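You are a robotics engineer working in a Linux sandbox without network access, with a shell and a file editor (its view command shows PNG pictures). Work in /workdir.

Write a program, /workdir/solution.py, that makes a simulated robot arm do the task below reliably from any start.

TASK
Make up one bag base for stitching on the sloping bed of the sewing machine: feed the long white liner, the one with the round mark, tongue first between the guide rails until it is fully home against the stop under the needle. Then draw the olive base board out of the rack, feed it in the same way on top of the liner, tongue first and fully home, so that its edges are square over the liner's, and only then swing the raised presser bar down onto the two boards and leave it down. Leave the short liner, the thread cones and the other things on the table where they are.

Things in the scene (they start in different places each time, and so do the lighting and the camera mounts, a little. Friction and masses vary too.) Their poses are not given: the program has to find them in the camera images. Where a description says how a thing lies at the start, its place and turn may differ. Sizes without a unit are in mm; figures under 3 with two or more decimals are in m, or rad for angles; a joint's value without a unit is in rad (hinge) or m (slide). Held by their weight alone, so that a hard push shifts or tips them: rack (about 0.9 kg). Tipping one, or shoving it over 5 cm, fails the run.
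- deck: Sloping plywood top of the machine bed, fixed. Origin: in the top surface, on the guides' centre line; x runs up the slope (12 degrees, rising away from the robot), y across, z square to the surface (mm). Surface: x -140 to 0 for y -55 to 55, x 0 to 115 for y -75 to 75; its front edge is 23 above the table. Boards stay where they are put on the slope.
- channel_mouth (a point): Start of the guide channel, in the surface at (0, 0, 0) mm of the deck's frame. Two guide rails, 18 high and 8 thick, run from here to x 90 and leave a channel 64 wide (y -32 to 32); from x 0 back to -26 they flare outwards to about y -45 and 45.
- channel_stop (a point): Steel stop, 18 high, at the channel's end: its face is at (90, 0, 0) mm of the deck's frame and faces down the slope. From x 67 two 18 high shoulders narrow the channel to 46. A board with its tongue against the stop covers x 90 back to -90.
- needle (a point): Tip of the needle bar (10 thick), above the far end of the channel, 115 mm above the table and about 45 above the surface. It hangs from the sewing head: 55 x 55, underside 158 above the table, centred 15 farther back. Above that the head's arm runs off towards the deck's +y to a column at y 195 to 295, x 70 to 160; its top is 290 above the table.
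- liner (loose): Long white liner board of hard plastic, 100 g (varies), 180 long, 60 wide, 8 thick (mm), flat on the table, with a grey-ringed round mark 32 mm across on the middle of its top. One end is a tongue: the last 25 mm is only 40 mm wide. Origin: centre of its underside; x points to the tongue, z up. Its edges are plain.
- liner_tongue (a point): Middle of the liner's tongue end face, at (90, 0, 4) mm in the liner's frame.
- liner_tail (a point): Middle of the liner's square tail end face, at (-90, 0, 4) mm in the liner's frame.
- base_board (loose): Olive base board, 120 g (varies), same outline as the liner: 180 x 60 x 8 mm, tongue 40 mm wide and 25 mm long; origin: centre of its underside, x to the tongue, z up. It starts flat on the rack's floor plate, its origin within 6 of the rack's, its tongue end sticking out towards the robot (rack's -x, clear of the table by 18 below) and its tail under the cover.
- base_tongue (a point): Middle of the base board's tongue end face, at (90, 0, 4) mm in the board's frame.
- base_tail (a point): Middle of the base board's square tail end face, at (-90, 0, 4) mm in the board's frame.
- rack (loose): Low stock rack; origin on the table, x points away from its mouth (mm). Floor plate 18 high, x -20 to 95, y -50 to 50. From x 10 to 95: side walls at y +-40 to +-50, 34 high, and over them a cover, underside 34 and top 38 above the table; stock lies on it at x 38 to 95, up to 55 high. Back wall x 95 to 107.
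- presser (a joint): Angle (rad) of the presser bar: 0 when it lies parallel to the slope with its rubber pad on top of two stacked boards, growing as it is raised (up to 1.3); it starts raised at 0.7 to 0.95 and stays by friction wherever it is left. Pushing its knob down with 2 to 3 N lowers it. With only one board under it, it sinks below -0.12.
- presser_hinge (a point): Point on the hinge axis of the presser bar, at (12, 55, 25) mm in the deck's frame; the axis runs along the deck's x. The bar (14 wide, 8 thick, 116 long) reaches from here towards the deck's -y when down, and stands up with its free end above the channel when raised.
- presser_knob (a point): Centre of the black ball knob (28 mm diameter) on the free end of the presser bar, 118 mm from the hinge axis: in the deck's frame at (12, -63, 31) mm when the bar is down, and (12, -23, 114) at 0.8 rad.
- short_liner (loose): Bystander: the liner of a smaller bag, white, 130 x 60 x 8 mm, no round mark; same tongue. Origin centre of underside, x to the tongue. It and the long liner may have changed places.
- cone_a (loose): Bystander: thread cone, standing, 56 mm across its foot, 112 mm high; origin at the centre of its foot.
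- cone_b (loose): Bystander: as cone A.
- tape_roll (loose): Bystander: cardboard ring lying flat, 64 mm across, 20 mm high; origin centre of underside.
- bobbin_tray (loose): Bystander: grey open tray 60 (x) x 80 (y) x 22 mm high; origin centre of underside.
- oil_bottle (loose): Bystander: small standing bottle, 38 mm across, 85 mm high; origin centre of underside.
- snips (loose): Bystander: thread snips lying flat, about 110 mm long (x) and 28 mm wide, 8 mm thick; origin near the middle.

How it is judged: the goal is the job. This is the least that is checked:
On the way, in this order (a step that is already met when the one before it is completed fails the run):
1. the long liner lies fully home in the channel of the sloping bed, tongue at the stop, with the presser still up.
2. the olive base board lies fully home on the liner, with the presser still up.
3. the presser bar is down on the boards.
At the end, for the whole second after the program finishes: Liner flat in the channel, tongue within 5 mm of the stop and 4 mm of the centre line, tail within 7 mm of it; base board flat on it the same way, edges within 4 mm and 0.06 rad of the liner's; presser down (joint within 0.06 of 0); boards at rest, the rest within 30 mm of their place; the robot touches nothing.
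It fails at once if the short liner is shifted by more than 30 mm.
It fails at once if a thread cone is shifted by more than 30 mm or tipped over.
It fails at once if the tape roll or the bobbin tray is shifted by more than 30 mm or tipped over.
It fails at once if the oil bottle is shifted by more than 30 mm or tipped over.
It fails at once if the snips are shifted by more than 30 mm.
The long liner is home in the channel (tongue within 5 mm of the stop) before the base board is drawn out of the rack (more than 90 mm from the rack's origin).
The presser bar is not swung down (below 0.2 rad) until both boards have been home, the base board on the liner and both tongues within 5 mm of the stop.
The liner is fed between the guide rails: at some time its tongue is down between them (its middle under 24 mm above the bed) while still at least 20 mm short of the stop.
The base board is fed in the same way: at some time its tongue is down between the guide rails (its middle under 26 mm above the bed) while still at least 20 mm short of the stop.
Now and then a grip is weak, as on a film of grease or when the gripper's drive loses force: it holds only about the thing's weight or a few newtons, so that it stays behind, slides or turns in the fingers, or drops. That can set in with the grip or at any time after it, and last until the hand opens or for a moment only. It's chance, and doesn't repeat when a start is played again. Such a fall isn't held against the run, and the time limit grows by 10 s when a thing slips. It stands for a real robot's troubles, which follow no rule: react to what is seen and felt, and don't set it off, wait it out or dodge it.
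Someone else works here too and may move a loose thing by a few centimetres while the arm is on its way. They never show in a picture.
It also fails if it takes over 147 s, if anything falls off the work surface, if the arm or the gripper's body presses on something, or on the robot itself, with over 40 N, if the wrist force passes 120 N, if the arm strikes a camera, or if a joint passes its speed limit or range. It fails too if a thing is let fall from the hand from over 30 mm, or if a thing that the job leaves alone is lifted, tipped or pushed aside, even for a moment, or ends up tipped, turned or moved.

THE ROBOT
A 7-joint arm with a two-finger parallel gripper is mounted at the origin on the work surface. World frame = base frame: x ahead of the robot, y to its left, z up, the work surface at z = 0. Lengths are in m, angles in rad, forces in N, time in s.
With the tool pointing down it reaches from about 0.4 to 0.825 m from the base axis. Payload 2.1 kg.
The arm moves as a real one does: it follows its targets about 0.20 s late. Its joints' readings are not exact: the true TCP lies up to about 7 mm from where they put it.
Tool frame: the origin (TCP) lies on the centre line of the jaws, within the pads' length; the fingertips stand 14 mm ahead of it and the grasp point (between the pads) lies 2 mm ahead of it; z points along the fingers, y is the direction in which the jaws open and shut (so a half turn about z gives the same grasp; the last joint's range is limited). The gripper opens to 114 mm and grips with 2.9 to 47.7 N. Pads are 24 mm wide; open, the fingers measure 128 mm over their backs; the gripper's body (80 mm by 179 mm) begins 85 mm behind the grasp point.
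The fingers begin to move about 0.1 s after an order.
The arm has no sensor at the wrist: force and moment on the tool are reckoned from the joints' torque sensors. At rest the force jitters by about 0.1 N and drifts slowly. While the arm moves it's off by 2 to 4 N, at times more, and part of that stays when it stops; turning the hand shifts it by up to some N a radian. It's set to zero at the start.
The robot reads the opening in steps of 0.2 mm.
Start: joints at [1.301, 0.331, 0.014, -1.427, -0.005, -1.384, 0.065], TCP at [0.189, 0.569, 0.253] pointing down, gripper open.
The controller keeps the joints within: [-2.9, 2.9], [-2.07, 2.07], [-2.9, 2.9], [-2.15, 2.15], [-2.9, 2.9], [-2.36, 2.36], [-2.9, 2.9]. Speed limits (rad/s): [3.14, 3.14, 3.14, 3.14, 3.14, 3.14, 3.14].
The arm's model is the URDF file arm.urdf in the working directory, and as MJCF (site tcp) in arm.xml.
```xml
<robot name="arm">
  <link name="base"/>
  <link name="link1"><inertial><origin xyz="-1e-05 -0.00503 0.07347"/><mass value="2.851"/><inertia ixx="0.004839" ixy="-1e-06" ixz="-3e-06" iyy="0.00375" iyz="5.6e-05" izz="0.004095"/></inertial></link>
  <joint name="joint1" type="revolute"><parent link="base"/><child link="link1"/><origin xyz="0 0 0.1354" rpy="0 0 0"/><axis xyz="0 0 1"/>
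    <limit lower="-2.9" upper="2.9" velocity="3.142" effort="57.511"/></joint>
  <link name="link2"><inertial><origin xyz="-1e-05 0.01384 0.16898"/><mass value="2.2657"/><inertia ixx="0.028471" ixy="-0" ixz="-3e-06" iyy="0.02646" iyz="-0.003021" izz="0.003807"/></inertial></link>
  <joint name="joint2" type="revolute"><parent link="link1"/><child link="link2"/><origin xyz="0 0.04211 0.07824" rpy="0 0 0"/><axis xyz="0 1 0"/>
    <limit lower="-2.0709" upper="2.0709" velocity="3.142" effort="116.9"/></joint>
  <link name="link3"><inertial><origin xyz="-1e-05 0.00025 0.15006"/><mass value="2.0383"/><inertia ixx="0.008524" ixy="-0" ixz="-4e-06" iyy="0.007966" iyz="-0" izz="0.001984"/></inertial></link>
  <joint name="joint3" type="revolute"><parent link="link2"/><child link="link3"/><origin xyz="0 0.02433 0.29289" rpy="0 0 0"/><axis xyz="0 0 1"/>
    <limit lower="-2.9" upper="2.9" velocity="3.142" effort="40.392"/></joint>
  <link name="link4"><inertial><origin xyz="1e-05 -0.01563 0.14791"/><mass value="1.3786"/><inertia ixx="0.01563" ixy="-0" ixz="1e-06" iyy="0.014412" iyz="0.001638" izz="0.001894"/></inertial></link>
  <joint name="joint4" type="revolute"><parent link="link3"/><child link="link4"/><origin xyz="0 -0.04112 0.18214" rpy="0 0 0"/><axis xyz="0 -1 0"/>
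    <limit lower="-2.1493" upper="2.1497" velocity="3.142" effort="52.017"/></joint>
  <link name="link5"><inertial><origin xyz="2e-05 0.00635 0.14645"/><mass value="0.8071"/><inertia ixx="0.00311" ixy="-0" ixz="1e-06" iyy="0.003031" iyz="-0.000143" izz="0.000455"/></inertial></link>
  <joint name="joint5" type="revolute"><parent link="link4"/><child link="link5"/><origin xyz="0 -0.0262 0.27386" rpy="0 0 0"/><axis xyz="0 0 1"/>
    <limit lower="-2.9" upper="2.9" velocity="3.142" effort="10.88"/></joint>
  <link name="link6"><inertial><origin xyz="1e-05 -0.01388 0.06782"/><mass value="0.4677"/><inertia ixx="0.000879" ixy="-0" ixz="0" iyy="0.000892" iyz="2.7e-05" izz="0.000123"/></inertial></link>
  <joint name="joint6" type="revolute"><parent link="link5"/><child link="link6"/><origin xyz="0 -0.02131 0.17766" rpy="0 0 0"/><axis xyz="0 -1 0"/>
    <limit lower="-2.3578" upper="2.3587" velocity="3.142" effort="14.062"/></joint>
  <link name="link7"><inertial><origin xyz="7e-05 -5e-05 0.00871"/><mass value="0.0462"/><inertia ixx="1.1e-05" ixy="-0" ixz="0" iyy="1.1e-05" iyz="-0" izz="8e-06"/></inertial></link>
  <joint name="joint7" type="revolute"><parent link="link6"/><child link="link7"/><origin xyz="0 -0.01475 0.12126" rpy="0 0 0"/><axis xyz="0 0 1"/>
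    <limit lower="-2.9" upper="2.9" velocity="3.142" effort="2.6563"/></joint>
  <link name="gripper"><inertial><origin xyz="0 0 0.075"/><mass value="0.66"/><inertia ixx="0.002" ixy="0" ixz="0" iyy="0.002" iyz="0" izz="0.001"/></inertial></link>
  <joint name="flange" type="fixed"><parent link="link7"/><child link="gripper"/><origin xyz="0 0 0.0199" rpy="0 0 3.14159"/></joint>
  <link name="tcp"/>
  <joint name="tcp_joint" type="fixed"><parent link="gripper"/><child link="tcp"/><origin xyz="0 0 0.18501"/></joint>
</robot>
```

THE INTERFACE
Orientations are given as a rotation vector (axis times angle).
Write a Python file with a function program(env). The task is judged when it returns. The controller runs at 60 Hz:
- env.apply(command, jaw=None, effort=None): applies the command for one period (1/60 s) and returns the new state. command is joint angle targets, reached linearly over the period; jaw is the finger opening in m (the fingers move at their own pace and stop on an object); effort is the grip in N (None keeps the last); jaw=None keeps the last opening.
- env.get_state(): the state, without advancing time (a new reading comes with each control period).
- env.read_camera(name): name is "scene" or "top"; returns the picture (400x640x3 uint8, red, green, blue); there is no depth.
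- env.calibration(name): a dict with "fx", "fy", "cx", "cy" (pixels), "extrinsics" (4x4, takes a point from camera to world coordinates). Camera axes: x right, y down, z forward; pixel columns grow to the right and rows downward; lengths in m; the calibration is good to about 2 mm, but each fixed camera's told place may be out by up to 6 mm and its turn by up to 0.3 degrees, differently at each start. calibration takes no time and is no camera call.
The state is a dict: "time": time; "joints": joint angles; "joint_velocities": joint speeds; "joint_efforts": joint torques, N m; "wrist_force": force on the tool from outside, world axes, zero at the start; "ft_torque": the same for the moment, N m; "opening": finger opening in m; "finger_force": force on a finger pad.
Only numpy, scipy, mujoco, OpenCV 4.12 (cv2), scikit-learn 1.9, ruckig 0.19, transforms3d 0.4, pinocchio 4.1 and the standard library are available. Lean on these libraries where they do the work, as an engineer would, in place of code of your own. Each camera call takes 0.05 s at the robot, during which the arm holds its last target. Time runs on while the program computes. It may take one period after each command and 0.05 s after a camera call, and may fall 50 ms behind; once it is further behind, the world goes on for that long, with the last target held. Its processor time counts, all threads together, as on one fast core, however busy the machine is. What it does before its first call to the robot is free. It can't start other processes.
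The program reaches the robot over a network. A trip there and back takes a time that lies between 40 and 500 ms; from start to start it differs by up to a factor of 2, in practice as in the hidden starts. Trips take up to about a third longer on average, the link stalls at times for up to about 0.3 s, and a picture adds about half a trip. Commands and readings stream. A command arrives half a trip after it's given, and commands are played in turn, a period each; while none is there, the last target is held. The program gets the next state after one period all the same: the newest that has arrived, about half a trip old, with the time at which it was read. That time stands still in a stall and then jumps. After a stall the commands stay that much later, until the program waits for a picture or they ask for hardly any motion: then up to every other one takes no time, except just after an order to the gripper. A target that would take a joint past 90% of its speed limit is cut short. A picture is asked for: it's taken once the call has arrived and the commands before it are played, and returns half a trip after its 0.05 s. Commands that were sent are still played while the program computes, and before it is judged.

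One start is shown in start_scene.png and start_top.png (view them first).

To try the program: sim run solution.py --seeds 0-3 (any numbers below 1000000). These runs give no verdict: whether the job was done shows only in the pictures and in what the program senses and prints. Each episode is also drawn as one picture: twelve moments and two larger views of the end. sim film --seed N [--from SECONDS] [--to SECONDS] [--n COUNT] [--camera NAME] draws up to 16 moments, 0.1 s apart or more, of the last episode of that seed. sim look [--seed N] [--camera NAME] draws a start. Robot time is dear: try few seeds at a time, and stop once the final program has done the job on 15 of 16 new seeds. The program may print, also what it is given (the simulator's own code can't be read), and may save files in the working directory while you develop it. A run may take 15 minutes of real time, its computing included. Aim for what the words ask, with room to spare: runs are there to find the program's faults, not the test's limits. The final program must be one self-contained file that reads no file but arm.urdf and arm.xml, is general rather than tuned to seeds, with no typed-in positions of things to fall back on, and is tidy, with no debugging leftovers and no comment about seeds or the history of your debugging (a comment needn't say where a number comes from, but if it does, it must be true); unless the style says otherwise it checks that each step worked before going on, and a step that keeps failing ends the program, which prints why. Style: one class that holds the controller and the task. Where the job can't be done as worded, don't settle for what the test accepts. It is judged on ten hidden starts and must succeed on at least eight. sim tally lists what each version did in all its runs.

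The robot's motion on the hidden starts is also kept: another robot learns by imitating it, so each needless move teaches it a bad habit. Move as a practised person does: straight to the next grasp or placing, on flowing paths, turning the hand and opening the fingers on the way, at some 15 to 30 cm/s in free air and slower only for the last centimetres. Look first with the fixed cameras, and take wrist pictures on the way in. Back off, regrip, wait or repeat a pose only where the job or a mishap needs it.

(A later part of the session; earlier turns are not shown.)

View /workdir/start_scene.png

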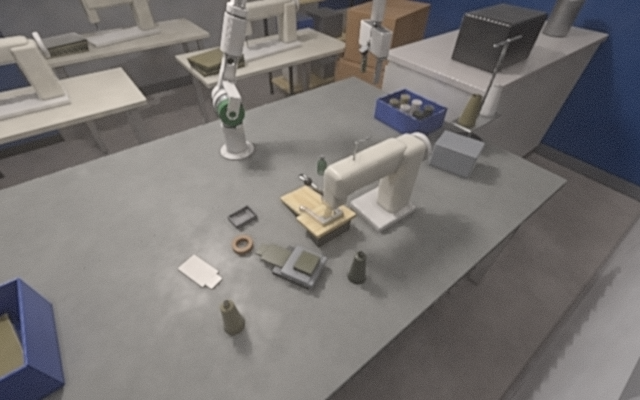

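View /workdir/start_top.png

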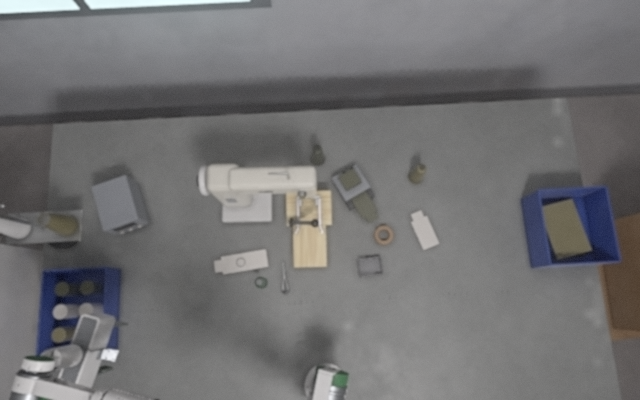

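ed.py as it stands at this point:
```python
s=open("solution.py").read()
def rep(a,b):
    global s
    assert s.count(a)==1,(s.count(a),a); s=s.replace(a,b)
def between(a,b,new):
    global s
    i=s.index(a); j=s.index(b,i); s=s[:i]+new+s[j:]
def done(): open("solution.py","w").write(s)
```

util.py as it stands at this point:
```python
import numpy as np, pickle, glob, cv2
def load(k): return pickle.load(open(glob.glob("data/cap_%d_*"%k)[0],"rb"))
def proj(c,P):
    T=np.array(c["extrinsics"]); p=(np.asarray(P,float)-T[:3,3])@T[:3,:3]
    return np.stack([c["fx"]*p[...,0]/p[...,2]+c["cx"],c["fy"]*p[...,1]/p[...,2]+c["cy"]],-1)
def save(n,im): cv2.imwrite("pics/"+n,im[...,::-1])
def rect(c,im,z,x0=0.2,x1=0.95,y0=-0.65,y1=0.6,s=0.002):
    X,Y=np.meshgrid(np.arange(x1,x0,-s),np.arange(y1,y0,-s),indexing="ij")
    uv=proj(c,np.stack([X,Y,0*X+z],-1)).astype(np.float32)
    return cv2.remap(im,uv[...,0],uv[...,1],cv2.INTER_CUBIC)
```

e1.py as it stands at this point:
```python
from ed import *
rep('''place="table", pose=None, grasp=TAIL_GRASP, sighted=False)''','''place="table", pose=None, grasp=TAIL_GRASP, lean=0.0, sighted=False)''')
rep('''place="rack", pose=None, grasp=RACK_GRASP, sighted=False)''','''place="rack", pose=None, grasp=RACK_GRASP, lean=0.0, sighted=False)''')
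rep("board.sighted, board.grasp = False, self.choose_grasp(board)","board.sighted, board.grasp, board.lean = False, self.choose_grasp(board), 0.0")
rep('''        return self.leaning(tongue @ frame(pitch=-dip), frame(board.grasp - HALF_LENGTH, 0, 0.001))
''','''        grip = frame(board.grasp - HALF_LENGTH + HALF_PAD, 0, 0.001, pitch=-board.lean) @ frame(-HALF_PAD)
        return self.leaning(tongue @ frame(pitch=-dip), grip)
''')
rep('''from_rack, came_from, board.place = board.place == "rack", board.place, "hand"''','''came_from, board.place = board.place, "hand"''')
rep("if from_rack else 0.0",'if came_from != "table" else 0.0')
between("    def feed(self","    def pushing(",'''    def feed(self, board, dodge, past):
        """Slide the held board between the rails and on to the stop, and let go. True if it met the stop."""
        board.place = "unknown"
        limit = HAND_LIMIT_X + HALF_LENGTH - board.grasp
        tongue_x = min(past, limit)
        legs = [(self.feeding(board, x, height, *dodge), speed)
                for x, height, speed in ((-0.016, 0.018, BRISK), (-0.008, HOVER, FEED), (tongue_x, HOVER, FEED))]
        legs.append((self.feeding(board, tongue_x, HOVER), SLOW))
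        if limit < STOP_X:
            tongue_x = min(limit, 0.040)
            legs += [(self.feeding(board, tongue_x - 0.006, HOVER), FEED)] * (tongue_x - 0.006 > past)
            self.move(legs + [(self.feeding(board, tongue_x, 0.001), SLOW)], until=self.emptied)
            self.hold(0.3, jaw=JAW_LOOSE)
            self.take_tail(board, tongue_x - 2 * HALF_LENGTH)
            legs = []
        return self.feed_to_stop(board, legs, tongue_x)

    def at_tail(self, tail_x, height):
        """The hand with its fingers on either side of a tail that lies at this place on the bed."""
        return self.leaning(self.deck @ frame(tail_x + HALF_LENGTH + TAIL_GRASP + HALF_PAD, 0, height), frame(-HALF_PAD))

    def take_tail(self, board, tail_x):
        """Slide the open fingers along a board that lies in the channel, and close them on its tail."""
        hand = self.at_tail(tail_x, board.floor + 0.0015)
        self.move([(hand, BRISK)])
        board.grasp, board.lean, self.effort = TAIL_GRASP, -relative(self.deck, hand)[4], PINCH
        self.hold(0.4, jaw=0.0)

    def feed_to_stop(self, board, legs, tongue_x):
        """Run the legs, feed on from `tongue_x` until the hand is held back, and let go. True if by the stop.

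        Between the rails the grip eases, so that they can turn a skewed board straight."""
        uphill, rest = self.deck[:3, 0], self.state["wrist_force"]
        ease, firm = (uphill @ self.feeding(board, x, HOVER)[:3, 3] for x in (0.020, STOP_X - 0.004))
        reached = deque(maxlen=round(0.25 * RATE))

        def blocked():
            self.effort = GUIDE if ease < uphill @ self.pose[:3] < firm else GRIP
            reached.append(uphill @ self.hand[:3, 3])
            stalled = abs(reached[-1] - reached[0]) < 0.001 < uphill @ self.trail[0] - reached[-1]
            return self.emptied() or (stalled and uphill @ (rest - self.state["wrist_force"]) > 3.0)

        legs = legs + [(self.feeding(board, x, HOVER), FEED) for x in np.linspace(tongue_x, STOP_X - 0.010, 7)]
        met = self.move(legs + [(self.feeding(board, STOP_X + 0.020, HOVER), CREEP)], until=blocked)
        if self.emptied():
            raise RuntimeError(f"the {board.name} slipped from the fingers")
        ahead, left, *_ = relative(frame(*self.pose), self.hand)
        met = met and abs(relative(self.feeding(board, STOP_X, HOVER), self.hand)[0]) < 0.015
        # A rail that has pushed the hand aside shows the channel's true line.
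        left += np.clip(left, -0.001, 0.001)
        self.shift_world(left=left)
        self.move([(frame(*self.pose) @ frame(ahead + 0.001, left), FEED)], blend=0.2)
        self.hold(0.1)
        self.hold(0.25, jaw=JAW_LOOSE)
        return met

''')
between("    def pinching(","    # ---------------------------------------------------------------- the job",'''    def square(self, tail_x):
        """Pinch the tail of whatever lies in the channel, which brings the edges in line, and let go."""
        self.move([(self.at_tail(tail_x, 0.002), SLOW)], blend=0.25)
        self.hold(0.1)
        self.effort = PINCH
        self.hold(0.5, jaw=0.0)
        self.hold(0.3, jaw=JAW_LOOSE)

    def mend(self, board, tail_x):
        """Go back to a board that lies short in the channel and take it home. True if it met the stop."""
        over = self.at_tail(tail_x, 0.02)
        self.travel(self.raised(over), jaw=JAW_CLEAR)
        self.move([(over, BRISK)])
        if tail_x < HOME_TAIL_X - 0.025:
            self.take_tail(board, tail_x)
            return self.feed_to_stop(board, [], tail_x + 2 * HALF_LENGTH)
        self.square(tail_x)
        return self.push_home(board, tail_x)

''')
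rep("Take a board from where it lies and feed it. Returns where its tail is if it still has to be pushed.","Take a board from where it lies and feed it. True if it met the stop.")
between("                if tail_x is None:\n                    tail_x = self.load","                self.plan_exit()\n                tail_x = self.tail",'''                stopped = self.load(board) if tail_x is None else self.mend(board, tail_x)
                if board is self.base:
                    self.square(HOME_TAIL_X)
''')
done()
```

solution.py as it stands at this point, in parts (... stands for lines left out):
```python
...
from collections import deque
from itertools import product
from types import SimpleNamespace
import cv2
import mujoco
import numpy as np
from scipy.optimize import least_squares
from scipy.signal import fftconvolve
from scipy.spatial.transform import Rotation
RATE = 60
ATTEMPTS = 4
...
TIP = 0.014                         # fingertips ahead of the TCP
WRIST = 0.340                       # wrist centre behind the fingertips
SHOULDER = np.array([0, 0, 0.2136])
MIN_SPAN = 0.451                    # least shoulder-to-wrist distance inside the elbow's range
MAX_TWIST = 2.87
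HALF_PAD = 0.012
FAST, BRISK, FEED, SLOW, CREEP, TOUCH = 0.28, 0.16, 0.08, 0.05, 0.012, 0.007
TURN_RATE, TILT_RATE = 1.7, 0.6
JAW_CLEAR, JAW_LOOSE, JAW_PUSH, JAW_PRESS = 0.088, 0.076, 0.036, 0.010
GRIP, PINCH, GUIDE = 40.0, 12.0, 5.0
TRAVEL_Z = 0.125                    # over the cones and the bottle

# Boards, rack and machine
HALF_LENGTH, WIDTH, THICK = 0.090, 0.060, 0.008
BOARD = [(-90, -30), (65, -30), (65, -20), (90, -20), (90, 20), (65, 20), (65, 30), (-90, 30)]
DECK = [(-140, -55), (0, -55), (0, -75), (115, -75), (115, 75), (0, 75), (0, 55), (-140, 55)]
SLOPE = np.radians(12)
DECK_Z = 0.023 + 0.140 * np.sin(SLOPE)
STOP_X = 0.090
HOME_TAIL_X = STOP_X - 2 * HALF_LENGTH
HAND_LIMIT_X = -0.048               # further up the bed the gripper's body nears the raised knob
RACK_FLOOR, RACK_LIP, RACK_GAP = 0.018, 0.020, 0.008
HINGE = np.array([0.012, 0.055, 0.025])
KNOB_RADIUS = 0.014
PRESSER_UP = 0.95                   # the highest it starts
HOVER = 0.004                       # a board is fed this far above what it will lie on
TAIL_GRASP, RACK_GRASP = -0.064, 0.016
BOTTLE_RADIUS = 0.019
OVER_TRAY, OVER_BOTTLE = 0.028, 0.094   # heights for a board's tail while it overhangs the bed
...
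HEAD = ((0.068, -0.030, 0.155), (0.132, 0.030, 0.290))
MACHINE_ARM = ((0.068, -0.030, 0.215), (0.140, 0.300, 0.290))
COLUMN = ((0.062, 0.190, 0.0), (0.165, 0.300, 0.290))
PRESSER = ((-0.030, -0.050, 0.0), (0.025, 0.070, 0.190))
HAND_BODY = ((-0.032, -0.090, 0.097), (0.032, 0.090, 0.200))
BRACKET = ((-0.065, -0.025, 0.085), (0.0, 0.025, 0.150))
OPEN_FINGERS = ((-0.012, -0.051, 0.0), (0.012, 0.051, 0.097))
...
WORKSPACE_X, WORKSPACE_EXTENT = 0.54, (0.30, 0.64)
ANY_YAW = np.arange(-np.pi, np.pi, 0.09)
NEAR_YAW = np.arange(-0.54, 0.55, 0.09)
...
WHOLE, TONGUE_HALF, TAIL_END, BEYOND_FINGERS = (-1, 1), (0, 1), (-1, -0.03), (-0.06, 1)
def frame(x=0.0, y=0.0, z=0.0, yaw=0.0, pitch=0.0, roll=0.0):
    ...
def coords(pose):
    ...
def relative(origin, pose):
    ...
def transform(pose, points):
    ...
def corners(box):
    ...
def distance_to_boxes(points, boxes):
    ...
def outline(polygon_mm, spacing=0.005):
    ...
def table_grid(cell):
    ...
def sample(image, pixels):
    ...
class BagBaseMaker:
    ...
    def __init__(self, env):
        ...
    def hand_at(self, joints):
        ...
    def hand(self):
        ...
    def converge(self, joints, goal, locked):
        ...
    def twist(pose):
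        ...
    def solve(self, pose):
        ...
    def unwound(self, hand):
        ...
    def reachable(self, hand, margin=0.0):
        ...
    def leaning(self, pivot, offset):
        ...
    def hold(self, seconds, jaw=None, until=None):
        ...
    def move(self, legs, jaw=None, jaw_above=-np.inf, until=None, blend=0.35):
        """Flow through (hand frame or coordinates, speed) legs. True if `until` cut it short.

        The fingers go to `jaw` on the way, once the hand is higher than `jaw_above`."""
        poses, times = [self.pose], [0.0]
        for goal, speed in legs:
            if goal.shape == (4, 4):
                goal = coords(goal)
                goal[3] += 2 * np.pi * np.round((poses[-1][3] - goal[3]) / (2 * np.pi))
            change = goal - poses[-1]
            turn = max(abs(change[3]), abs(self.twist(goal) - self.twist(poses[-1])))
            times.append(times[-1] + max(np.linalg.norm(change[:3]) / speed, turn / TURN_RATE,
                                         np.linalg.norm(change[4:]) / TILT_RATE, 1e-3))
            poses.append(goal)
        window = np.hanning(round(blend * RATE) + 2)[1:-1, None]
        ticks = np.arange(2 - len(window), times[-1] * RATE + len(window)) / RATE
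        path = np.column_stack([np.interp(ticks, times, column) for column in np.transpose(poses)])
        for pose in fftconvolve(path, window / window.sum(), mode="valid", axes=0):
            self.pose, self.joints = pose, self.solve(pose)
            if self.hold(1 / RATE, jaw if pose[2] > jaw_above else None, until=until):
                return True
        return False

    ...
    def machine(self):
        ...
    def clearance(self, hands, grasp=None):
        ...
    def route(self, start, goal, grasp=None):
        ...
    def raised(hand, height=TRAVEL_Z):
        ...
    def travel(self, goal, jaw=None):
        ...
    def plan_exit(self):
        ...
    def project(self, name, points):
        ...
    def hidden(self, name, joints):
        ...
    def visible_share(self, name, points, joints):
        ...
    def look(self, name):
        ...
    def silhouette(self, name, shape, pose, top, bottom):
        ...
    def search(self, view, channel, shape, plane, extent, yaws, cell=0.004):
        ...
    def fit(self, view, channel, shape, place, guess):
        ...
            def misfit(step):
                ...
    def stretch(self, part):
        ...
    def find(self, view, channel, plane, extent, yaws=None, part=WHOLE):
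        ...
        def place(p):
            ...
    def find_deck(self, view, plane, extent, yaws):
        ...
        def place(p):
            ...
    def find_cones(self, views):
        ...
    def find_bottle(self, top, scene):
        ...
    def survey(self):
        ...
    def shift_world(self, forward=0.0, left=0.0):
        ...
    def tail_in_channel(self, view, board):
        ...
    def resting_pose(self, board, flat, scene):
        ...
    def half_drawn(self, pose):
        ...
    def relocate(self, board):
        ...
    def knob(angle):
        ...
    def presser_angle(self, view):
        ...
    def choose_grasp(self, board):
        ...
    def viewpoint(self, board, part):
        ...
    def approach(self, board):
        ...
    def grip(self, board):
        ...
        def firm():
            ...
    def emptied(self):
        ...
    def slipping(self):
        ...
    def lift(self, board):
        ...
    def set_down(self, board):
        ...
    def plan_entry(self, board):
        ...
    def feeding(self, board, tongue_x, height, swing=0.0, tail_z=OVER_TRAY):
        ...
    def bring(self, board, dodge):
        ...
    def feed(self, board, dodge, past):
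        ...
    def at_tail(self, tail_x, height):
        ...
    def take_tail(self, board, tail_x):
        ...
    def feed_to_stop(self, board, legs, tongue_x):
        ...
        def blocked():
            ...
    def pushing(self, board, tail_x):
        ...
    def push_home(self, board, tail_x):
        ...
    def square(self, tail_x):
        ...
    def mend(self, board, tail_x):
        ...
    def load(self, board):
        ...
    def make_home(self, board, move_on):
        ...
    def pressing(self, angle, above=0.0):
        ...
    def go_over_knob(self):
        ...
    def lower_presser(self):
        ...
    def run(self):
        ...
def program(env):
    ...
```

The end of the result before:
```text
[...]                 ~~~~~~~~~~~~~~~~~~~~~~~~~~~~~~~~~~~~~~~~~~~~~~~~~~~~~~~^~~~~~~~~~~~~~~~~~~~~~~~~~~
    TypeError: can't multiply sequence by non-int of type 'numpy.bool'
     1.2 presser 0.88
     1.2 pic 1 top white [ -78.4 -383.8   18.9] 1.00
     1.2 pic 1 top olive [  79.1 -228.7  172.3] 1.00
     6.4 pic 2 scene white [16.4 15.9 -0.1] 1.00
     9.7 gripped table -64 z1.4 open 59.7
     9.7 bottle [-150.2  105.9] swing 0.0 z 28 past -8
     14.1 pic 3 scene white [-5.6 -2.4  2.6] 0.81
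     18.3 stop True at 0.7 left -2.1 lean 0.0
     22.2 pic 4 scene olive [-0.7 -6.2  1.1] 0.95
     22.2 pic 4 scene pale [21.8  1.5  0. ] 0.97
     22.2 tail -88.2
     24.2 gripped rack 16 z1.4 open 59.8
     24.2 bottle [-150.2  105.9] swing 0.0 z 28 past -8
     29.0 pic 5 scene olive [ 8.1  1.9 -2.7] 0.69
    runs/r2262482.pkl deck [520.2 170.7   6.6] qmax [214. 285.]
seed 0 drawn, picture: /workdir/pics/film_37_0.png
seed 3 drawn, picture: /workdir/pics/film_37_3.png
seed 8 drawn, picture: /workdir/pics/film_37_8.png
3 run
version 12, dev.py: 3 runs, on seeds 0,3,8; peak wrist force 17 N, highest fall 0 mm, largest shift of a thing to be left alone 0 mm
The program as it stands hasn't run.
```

```bash
cd /workdir && cat > e1.py <<'E'
from ed import *
rep('''            legs += [(self.feeding(board, tongue_x - 0.006, HOVER), FEED)] * (tongue_x - 0.006 > past)
            self.move(legs + [(self.feeding(board, tongue_x, 0.001), SLOW)], until=self.emptied)
''','''            self.move(legs + [(self.feeding(board, tongue_x, 0.001), FEED)], until=self.emptied)
''')
done()
E
python e1.py
cat > mock.py <<'E'
from util import *
import solution as S, sys, traceback
class Env:
    def __init__(s,d): s.d=d; s.st=dict(d["state"]); s.q=[]; s.jaw=.114; s.f=None; s.m=None; s.P=[]
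    def calibration(s,n): return s.d[n+"_cal"]
    def get_state(s): return s.st
    def read_camera(s,n): return s.d[n][0]
    def apply(s,q,jaw=None,effort=None):
        if jaw is not None: s.jaw=jaw
        s.q.append(q.copy()); s.P.append(s.m.pose.copy()); o,f=(.06,effort) if s.jaw==0 else (s.jaw,0)
        if s.f: o,f=s.f(s,o,f)
        s.st=dict(s.st,joints=q.copy(),opening=o,finger_force=f,time=len(s.q)/60); return s.st
class M(S.BagBaseMaker):
    live=False; tails=[]; step=""
    def find(s,v,ch,plane,ext,*a,**k):
        if not s.live or ext==S.WORKSPACE_EXTENT: return super().find(v,ch,plane,ext,*a,**k)
        return plane.copy(),(.9 if ext!=(.06,.05) and ext!=(.06,.02) else s.qq)
    qq=.3
    def survey(s): super().survey(); s.live=True; s.height_known=True
    def tail_in_channel(s,v,b):
        t=s.tails.pop(0) if s.tails else -.09
        if t is not None: b.pose=s.deck@S.frame(t+.09)
        return t
    def presser_angle(s,v): return super().presser_angle(v) if not s.live else (s.pa.pop(0) if s.pa else 0)
    pa=[]
    def bring(s,b,d):
        s.step="carry"+b.name[0]; s.t0=len(s.env.q)
        try: super().bring(b,d)
        finally: s.step=""
def fault(step,t,o,f):
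    done=[0]
    def g(e,o0,f0):
        if done[0]==0 and e.m.step==step and len(e.q)-e.m.t0>t*60: done[0]=1
        if done[0]==1 and e.jaw>0: done[0]=2
        return (o,f) if done[0]==1 else (o0,f0)
    return g
cases={"nom":{}, "mend":dict(tails=[-.105,-.09,-.15,-.1,-.09],pa=[.3]),
 "weakL":dict(f=("carryl",1.5,.06,2)),"weakB":dict(f=("carryb",2,.06,2)),"dropL":dict(f=("carryl",1.5,0,0),tails=[None]),
 "dropB":dict(f=("carryb",2,0,0),tails=[-.09,None]),"bed":dict(tails=[None,None,-.09,None,None],qq=1.01)}
import io,contextlib
for name in sys.argv[1:] or cases:
  c=cases[name]; out=[]
  for k in range(12):
    e=Env(load(k)); m=e.m=M(e); m.tails=list(c.get("tails",[])); m.pa=list(c.get("pa",[])); m.qq=c.get("qq",.3)
    if "f" in c: e.f=fault(*c["f"])
    b=io.StringIO(); err=""
    try:
        with contextlib.redirect_stdout(b): m.run()
    except RuntimeError as x: err=str(x)
    except Exception: traceback.print_exc(); err="CRASH"
    q=np.array(e.q); v=np.abs(np.diff(q,axis=0)).max()*60
    H=[S.frame(*p) for p in e.P[::4]]; P=np.vstack([S.corners(S.HAND_BODY),S.corners(S.BRACKET)]); W=np.linalg.inv(m.machine)
    cl=min(S.distance_to_boxes(S.transform(W@h,P),(S.HEAD,S.MACHINE_ARM,S.COLUMN)) for h in H)
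    print(name,k,"t%.0f v%.2f q4 %.3f q7 %.2f head %.0f"%(len(q)/60,v,np.abs(q[:,3]).max(),np.abs(q[:,6]).max(),cl*1e3),err,b.getvalue().replace("\n"," ")[:110] if k==0 else "")
E
python mock.py
```

```text
nom 0 t33 v1.67 q4 2.137 q7 2.76 head 30  Both boards are home and the presser is down. 
nom 1 t35 v1.43 q4 2.138 q7 2.86 head 52  
nom 2 t34 v1.72 q4 2.144 q7 2.82 head 49  
nom 3 t38 v1.49 q4 2.140 q7 2.75 head 52  
nom 4 t36 v1.71 q4 2.082 q7 2.84 head 52  
nom 5 t34 v3.85 q4 2.136 q7 2.87 head 33  
nom 6 t33 v1.68 q4 2.133 q7 2.82 head 52  
nom 7 t36 v3.53 q4 2.141 q7 2.87 head 52  
nom 8 t37 v1.56 q4 2.139 q7 2.86 head 52  
nom 9 t34 v4.39 q4 2.133 q7 2.87 head 32  
nom 10 t36 v1.71 q4 2.138 q7 2.70 head 52  
nom 11 t38 v1.71 q4 2.148 q7 2.87 head 52  
mend 0 t70 v1.67 q4 2.139 q7 2.76 head 30  The liner is not home yet. The base board is not home yet. The base board is not home yet. The presser is not 
mend 1 t72 v1.54 q4 2.139 q7 2.86 head 52  
mend 2 t71 v1.72 q4 2.144 q7 2.82 head 49  
mend 3 t76 v1.49 q4 2.142 q7 2.75 head 52  
mend 4 t73 v1.71 q4 2.082 q7 2.84 head 52  
mend 5 t71 v3.85 q4 2.137 q7 2.87 head 33  
mend 6 t70 v1.68 q4 2.133 q7 2.82 head 52  
mend 7 t73 v3.53 q4 2.141 q7 2.87 head 52  
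mend 8 t74 v1.56 q4 2.139 q7 2.86 head 52  
mend 9 t71 v4.39 q4 2.133 q7 2.87 head 32  
mend 10 t73 v1.71 q4 2.138 q7 2.70 head 52  
mend 11 t75 v1.71 q4 2.148 q7 2.87 head 52  
weakL 0 t43 v1.72 q4 2.137 q7 2.76 head 4  Trying again: the grip on the liner gave way. Both boards are home and the presser is down. 
weakL 1 t44 v1.43 q4 2.138 q7 2.86 head 52  
weakL 2 t43 v1.72 q4 2.144 q7 2.82 head 49  
weakL 3 t46 v1.49 q4 2.140 q7 2.75 head 52  
weakL 4 t45 v1.71 q4 2.082 q7 2.84 head 52  
weakL 5 t43 v3.85 q4 2.136 q7 2.87 head 32  
weakL 6 t43 v1.68 q4 2.133 q7 2.82 head 47  
weakL 7 t44 v3.53 q4 2.141 q7 2.87 head 52  
weakL 8 t45 v1.56 q4 2.139 q7 2.86 head 52  
weakL 9 t43 v4.39 q4 2.133 q7 2.87 head 7  
weakL 10 t44 v1.71 q4 2.138 q7 2.70 head 52  
weakL 11 t47 v1.71 q4 2.148 q7 2.87 head 52  
weakB 0 t40 v1.67 q4 2.137 q7 2.76 head 12  Trying again: the grip on the base board gave way. Both boards are home and the presser is down. 
weakB 1 t41 v1.43 q4 2.138 q7 2.86 head 52  
weakB 2 t41 v1.72 q4 2.144 q7 2.82 head 37  
weakB 3 t47 v1.72 q4 2.140 q7 2.75 head 52  
weakB 4 t45 v1.71 q4 2.082 q7 2.84 head 52  
weakB 5 t41 v3.85 q4 2.135 q7 2.87 head 33  
weakB 6 t40 v1.68 q4 2.134 q7 2.82 head 48  
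weakB 7 t43 v3.53 q4 2.141 q7 2.87 head 52  
weakB 8 t44 v1.72 q4 2.139 q7 2.86 head 52  
weakB 9 t41 v4.39 q4 2.132 q7 2.87 head 15  
weakB 10 t45 v1.71 q4 2.138 q7 2.70 head 52  
weakB 11 t46 v1.71 q4 2.146 q7 2.87 head 52  
dropL 0 t40 v1.67 q4 2.137 q7 2.76 head 30  Trying again: the liner slipped from the fingers. Both boards are home and the presser is down. 
dropL 1 t44 v1.43 q4 2.138 q7 2.86 head 52  
dropL 2 t41 v1.72 q4 2.144 q7 2.82 head 49  
dropL 3 t49 v1.49 q4 2.140 q7 2.75 head 52  
dropL 4 t46 v1.71 q4 2.082 q7 2.84 head 52  
dropL 5 t42 v3.85 q4 2.136 q7 2.87 head 33  
dropL 6 t41 v1.68 q4 2.133 q7 2.82 head 52  
dropL 7 t46 v3.53 q4 2.141 q7 2.87 head 52  
dropL 8 t55 v1.56 q4 2.139 q7 2.86 head 52  
dropL 9 t41 v4.39 q4 2.133 q7 2.87 head 32  
dropL 10 t47 v1.71 q4 2.138 q7 2.70 head 52  
dropL 11 t48 v1.71 q4 2.148 q7 2.87 head 52  
dropB 0 t53 v1.67 q4 2.137 q7 2.78 head 4  Trying again: the base board slipped from the fingers. Both boards are home and the presser is down. 
dropB 1 t42 v1.43 q4 2.138 q7 2.86 head 52  
dropB 2 t53 v1.72 q4 2.144 q7 2.83 head 49  
dropB 3 t48 v1.49 q4 2.140 q7 2.75 head 52  
dropB 4 t55 v1.71 q4 2.082 q7 2.85 head 52  
dropB 5 t53 v3.85 q4 2.135 q7 2.87 head 33  
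dropB 6 t53 v1.68 q4 2.134 q7 2.83 head 47  
dropB 7 t53 v3.53 q4 2.141 q7 2.87 head 52  
dropB 8 t56 v1.70 q4 2.139 q7 2.86 head 52  
dropB 9 t52 v4.39 q4 2.132 q7 2.87 head 7  
dropB 10 t57 v1.71 q4 2.138 q7 2.70 head 52  
dropB 11 t57 v1.71 q4 2.146 q7 2.87 head 52  
bed 0 t82 v1.67 q4 2.148 q7 2.77 head 5  The liner is not home yet. The base board is not home yet. Both boards are home and the presser is down. 
bed 1 t84 v1.46 q4 2.140 q7 2.86 head 52  
bed 2 t84 v1.72 q4 2.144 q7 2.82 head 49  
bed 3 t91 v1.49 q4 2.143 q7 2.76 head 52  
bed 4 t86 v1.71 q4 2.082 q7 2.84 head 52  
bed 5 t84 v3.85 q4 2.136 q7 2.87 head 33  
bed 6 t83 v1.68 q4 2.133 q7 2.84 head 48  
bed 7 t86 v3.53 q4 2.141 q7 2.87 head 52  
bed 8 t87 v1.56 q4 2.139 q7 2.86 head 52  
bed 9 t84 v4.39 q4 2.133 q7 2.87 head 7  
bed 10 t86 v1.72 q4 2.138 q7 2.71 head 52  
bed 11 t90 v1.72 q4 2.148 q7 2.87 head 52
```

```bash
cd /workdir && cat > m2.py <<'E'
import sys; sys.argv=sys.argv[:1]+["none"]
src=open("mock.py").read().split("import io,contextlib")[0]; exec(src)
np.set_printoptions(precision=2,suppress=True,linewidth=200)
for k in (9,5):
    e=Env(load(k)); m=e.m=M(e); m.run(); q=np.array(e.q); v=np.diff(q,axis=0)*60; i=np.abs(v).max(1).argmax()
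    for j in range(i-12,i+14,2): print(j,q[j],v[j],"%.2f"%m.twist(e.P[j]),e.P[j][:4])
E
python m2.py
```

```text
Both boards are home and the presser is down.
981 [ 0.    0.37 -0.53 -1.82  0.21 -1.05  2.87] [ 0.41 -0.51 -0.37 -0.02 -0.13 -0.21  0.  ] 3.04 [ 0.42 -0.24  0.09 -3.48]
983 [ 0.01  0.36 -0.54 -1.82  0.2  -1.05  2.87] [ 0.22 -0.56 -0.09 -0.06 -0.27 -0.18  0.  ] 3.03 [ 0.42 -0.24  0.1  -3.48]
985 [ 0.02  0.34 -0.54 -1.82  0.19 -1.06  2.87] [-0.1  -0.64  0.36 -0.12 -0.46 -0.14  0.  ] 3.02 [ 0.42 -0.24  0.1  -3.46]
987 [ 0.01  0.31 -0.52 -1.83  0.17 -1.06  2.87] [-0.58 -0.75  0.99 -0.21 -0.69 -0.09  0.  ] 3.01 [ 0.42 -0.23  0.11 -3.45]
989 [-0.01  0.29 -0.48 -1.83  0.15 -1.07  2.87] [-1.26 -0.88  1.83 -0.34 -0.94 -0.04  0.  ] 2.99 [ 0.42 -0.23  0.12 -3.42]
991 [-0.06  0.26 -0.41 -1.85  0.12 -1.07  2.87] [-2.22 -1.    2.94 -0.51 -1.18 -0.01  0.  ] 2.96 [ 0.42 -0.23  0.12 -3.39]
993 [-0.15  0.22 -0.3  -1.86  0.08 -1.07  2.87] [-3.54 -1.11  4.39 -0.74 -1.34  0.   -0.01] 2.93 [ 0.42 -0.22  0.12 -3.35]
995 [-0.22  0.2  -0.21 -1.88  0.05 -1.07  2.86] [-0.74 -0.36  1.17 -0.26 -0.33 -0.01 -0.97] 2.89 [ 0.42 -0.22  0.12 -3.3 ]
997 [-0.24  0.19 -0.17 -1.89  0.04 -1.07  2.82] [-0.69 -0.3   1.13 -0.26 -0.28  0.01 -1.08] 2.85 [ 0.42 -0.22  0.12 -3.25]
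999 [-0.27  0.18 -0.14 -1.9   0.03 -1.07  2.79] [-0.6  -0.26  1.03 -0.24 -0.24  0.02 -1.16] 2.80 [ 0.42 -0.21  0.12 -3.2 ]
1001 [-0.28  0.17 -0.1  -1.91  0.02 -1.07  2.75] [-0.48 -0.22  0.9  -0.22 -0.19  0.02 -1.21] 2.76 [ 0.42 -0.21  0.12 -3.14]
1003 [-0.3   0.16 -0.07 -1.91  0.01 -1.07  2.71] [-0.36 -0.19  0.75 -0.2  -0.15  0.02 -1.24] 2.71 [ 0.42 -0.2   0.12 -3.08]
1005 [-0.31  0.16 -0.05 -1.92  0.01 -1.07  2.66] [-0.23 -0.16  0.61 -0.17 -0.12  0.01 -1.27] 2.66 [ 0.42 -0.2   0.12 -3.03]
Both boards are home and the presser is down.
1014 [-0.51  0.21  0.31 -2.04 -0.06 -0.97 -2.87] [-0.37 -0.64  0.41 -0.17  0.08 -0.24  0.  ] -2.94 [ 0.43 -0.14  0.05  2.7 ]
1016 [-0.52  0.19  0.32 -2.04 -0.05 -0.98 -2.87] [-0.49 -0.69  0.54 -0.16  0.09 -0.27  0.  ] -2.94 [ 0.42 -0.14  0.06  2.7 ]
1018 [-0.54  0.17  0.34 -2.05 -0.05 -0.99 -2.87] [-0.62 -0.72  0.67 -0.14  0.1  -0.29  0.  ] -2.94 [ 0.42 -0.13  0.07  2.7 ]
1020 [-0.56  0.14  0.36 -2.05 -0.05 -1.   -2.87] [-0.6  -0.71  0.63 -0.11  0.14 -0.3   0.  ] -2.94 [ 0.42 -0.13  0.08  2.7 ]
1022 [-0.58  0.12  0.38 -2.06 -0.04 -1.01 -2.87] [-0.15 -0.62  0.14 -0.02  0.19 -0.29  0.  ] -2.93 [ 0.42 -0.13  0.09  2.7 ]
1024 [-0.57  0.1   0.38 -2.06 -0.03 -1.02 -2.87] [ 1.19 -0.4  -1.3   0.2   0.24 -0.28  0.  ] -2.93 [ 0.42 -0.13  0.1   2.69]
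1026 [-0.52  0.09  0.32 -2.05 -0.03 -1.03 -2.87] [ 3.62  0.01 -3.85  0.58  0.33 -0.26  0.  ] -2.92 [ 0.42 -0.13  0.1   2.68]
1028 [-0.43  0.09  0.22 -2.03 -0.02 -1.04 -2.86] [ 0.71 -0.27 -0.67  0.12  0.09 -0.21  0.59] -2.90 [ 0.42 -0.13  0.11  2.67]
1030 [-0.4   0.08  0.2  -2.03 -0.01 -1.05 -2.84] [ 0.92 -0.15 -0.85  0.15  0.07 -0.16  0.84] -2.87 [ 0.42 -0.13  0.12  2.65]
1032 [-0.37  0.08  0.17 -2.02 -0.01 -1.05 -2.81] [ 1.07 -0.04 -0.97  0.17  0.06 -0.11  1.08] -2.84 [ 0.42 -0.13  0.12  2.62]
1034 [-0.33  0.07  0.14 -2.02 -0.01 -1.05 -2.77] [ 1.14  0.05 -1.02  0.18  0.06 -0.07  1.29] -2.80 [ 0.42 -0.12  0.12  2.58]
1036 [-0.29  0.08  0.1  -2.01 -0.01 -1.06 -2.73] [ 1.12  0.1  -0.97  0.18  0.06 -0.04  1.45] -2.75 [ 0.42 -0.12  0.12  2.54]
1038 [-0.26  0.08  0.07 -2.01 -0.01 -1.06 -2.68] [ 1.01  0.13 -0.85  0.16  0.06 -0.02  1.55] -2.70 [ 0.42 -0.12  0.12  2.5 ]
```

```bash
cd /workdir && cat > e1.py <<'E'
from ed import *
rep('''            self.pose, self.joints = pose, self.solve(pose)
            if self.hold(1 / RATE, jaw if pose[2] > jaw_above else None, until=until):
                return True
''','''            joints = self.solve(pose)
            for remaining in range(int(np.abs(joints - self.joints).max() * RATE / JOINT_RATE) + 1, 0, -1):
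                self.pose, self.joints = pose, self.joints + (joints - self.joints) / remaining
                if self.hold(1 / RATE, jaw if pose[2] > jaw_above else None, until=until):
                    return True
''')
rep("TURN_RATE, TILT_RATE = 1.7, 0.6","TURN_RATE, TILT_RATE, JOINT_RATE = 1.7, 0.6, 2.0")
done()
E
python e1.py; python mock.py nom | cut -c1-50 && ./mkdev.sh && sim run dev.py --seeds 3,0,8; sim tally | tail -2
```

```text
nom 0 t33 v1.67 q4 2.137 q7 2.76 head 30  Both boa
nom 1 t35 v1.43 q4 2.138 q7 2.86 head 52  
nom 2 t34 v1.72 q4 2.144 q7 2.82 head 49  
nom 3 t38 v1.49 q4 2.140 q7 2.75 head 52  
nom 4 t36 v1.71 q4 2.082 q7 2.84 head 52  
nom 5 t34 v1.92 q4 2.136 q7 2.87 head 33  
nom 6 t33 v1.68 q4 2.133 q7 2.82 head 52  
nom 7 t36 v1.90 q4 2.141 q7 2.87 head 52  
nom 8 t37 v1.56 q4 2.139 q7 2.86 head 52  
nom 9 t34 v1.90 q4 2.133 q7 2.87 head 32  
nom 10 t36 v1.71 q4 2.138 q7 2.70 head 52  
nom 11 t38 v1.71 q4 2.148 q7 2.87 head 52  
seed 3: ran (47.28 s, 0.28 s of it while the program computed)
  peaks (forces smoothed over 0.04 s; joint_speed as a share of its limit): {'wrist_N': 17.27, 'joint_speed': 0.47}; upsets: ['liner was moved 25 mm at 5.1 s']
  printed:
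     1.2 presser 0.86
     1.2 pic 1 top white [ -68.5 -453.1   88.9] 1.00
     1.2 pic 1 top olive [  14.  -278.5  175.4] 0.98
     6.5 pic 2 scene white [22.4 12.3 -0. ] 1.00
     9.8 gripped table -64 z1.7 open 60.4
     9.8 bottle [-202.3   45.4] swing 0.0 z 94 past 7
     14.5 pic 3 scene white [0.1 3.3 4. ] 0.88
     19.5 stop True at -0.4 left -2.1 lean 0.0
     23.4 pic 4 scene olive [-0.9  0.5 -2.3] 0.98
     23.4 pic 4 scene pale [18.1  0.1  0. ] 1.00
     23.4 tail -91.9
     25.3 gripped rack 16 z1.7 open 59.5
     25.3 bottle [-202.3   45.4] swing 4.4 z 28 past 7
     30.3 pic 5 scene olive [0.8 1.2 0.4] 0.71
     36.1 stop True at -2.4 left 0.9 lean 2.7
     39.4 pic 6 scene drab [21.7 -2.4  0. ] 1.00
     39.4 tail -88.3
     43.7 presser -0.00
     43.7 pressed 8.4 N at [ 0.4 -2.4 -3.5]
    Both boards are home and the presser is down.
    FINAL t=43.7 tail x -92.1 y 1.5 q 1.00 presser -0.00
    runs/r2265741.pkl deck [560.4 194.6   2. ] qmax [214. 278.]
seed 0: stopped at 51.45 s: joint 7 passed its speed limit (51.45 s, 0.24 s of it while the program computed)
  peaks (forces smoothed over 0.04 s; joint_speed as a share of its limit): {'wrist_N': 36.19, 'joint_speed': 1.44}
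  printed:
     1.4 presser 0.78
     1.4 pic 1 top white [ 29.5 265.  -88.6] 1.00
     1.4 pic 1 top olive [  33.2 -261.4  177.1] 0.91
     4.7 pic 2 top white [0.8 0.  0. ] 1.00
     8.3 gripped table -64 z1.6 open 59.7
     8.3 bottle [-215.2  220.1] swing 0.0 z 28 past -8
     12.1 pic 3 scene white [ 5.4 11.4  1. ] 0.91
     16.3 stop True at 0.2 left 1.3 lean 0.0
     19.9 pic 4 scene olive [-1.9  4.  -0.4] 0.98
     19.9 pic 4 scene pale [19.  -1.3 -0. ] 0.84
     19.9 tail -91.0
     22.0 gripped rack 16 z1.6 open 59.5
     22.0 bottle [-215.2  220.1] swing 0.0 z 28 past -8
     26.9 pic 5 scene olive [-8.  -4.8  0.8] 0.83
     31.8 stop False at -66.1 left 0.1 lean 8.4
     36.5 pic 6 scene drab [ 20.  -13.6  -0. ] 0.29
     36.5 tail None
    The base board is not home yet.
     40.2 pic 7 top drab [28.  -5.3 -0. ] 0.33
     40.2 tail None
     40.2 pic 7 top olive [-44.1  12.3 -10.6] 0.73
     40.2 pic 7 top drab [-0.9 -3.6 -1.1] 0.54
     40.2 pic 7 top olive [ 12.  -20.  -15.5] 0.00
     44.8 pic 9 scene olive [-5.7  4.2  0.1] 0.92
     49.2 gripped askew 0 z1.6 open 59.8
    runs/r2265729.pkl deck [569.6  -3.4 -11.2] qmax [214. 275.]
seed 8: ran (52.4 s, 0.27 s of it while the program computed)
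  peaks (forces smoothed over 0.04 s; joint_speed as a share of its limit): {'wrist_N': 19.3, 'joint_speed': 0.49}; upsets: ['liner was moved 16 mm at 5.6 s']
  printed:
     1.2 presser 0.88
     1.2 pic 1 top white [ -78.4 -383.8   18.9] 1.00
     1.2 pic 1 top olive [  79.1 -228.7  172.3] 1.00
     6.2 pic 2 scene white [16.3 15.9 -0.1] 1.00
     9.7 gripped table -64 z1.3 open 59.7
     9.7 bottle [-150.2  105.9] swing 0.0 z 28 past -8
    Trying again: the liner slipped from the fingers.
     12.7 pic 3 scene white [-2.2  6.9 -1.6] 1.00
     14.6 gripped table -64 z1.3 open 59.5
     14.6 bottle [-150.2  105.9] swing 0.0 z 28 past -8
     19.0 pic 4 scene white [-1.6 -5.9 -0.3] 0.80
     23.9 stop True at 9.0 left -1.7 lean 0.0
     27.9 pic 5 scene olive [ 0.3 -6.8  1.4] 0.98
     27.9 pic 5 scene pale [22.4  1.1  0. ] 0.97
     27.9 tail -87.6
     29.8 gripped rack 16 z1.3 open 60.0
     29.8 bottle [-150.2  105.9] swing 0.0 z 28 past -8
     34.7 pic 6 scene olive [ 4.5  1.8 -2.4] 0.73
     41.0 stop True at 4.5 left 1.5 lean 10.7
     44.3 pic 7 scene drab [25.2  1.9  0. ] 1.00
     44.3 tail -84.8
     48.7 presser -0.00
     48.7 pressed 8.8 N at [ 0.  -2.  -3.5]
    Both boards are home and the presser is down.
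    FINAL t=48.7 tail x -90.8 y 4.2 q 1.00 presser -0.02
    runs/r2265989.pkl deck [521.7 173.3   6.6] qmax [214. 285.]
seed 0 drawn, picture: /workdir/pics/film_40_0.png
seed 3 drawn, picture: /workdir/pics/film_40_3.png
seed 8 drawn, picture: /workdir/pics/film_40_8.png
3 run
version 13, dev.py: 3 runs, on seeds 0,3,8; peak wrist force 36 N, highest fall 3 mm, largest shift of a thing to be left alone 0 mm
The program as it stands hasn't run.
```

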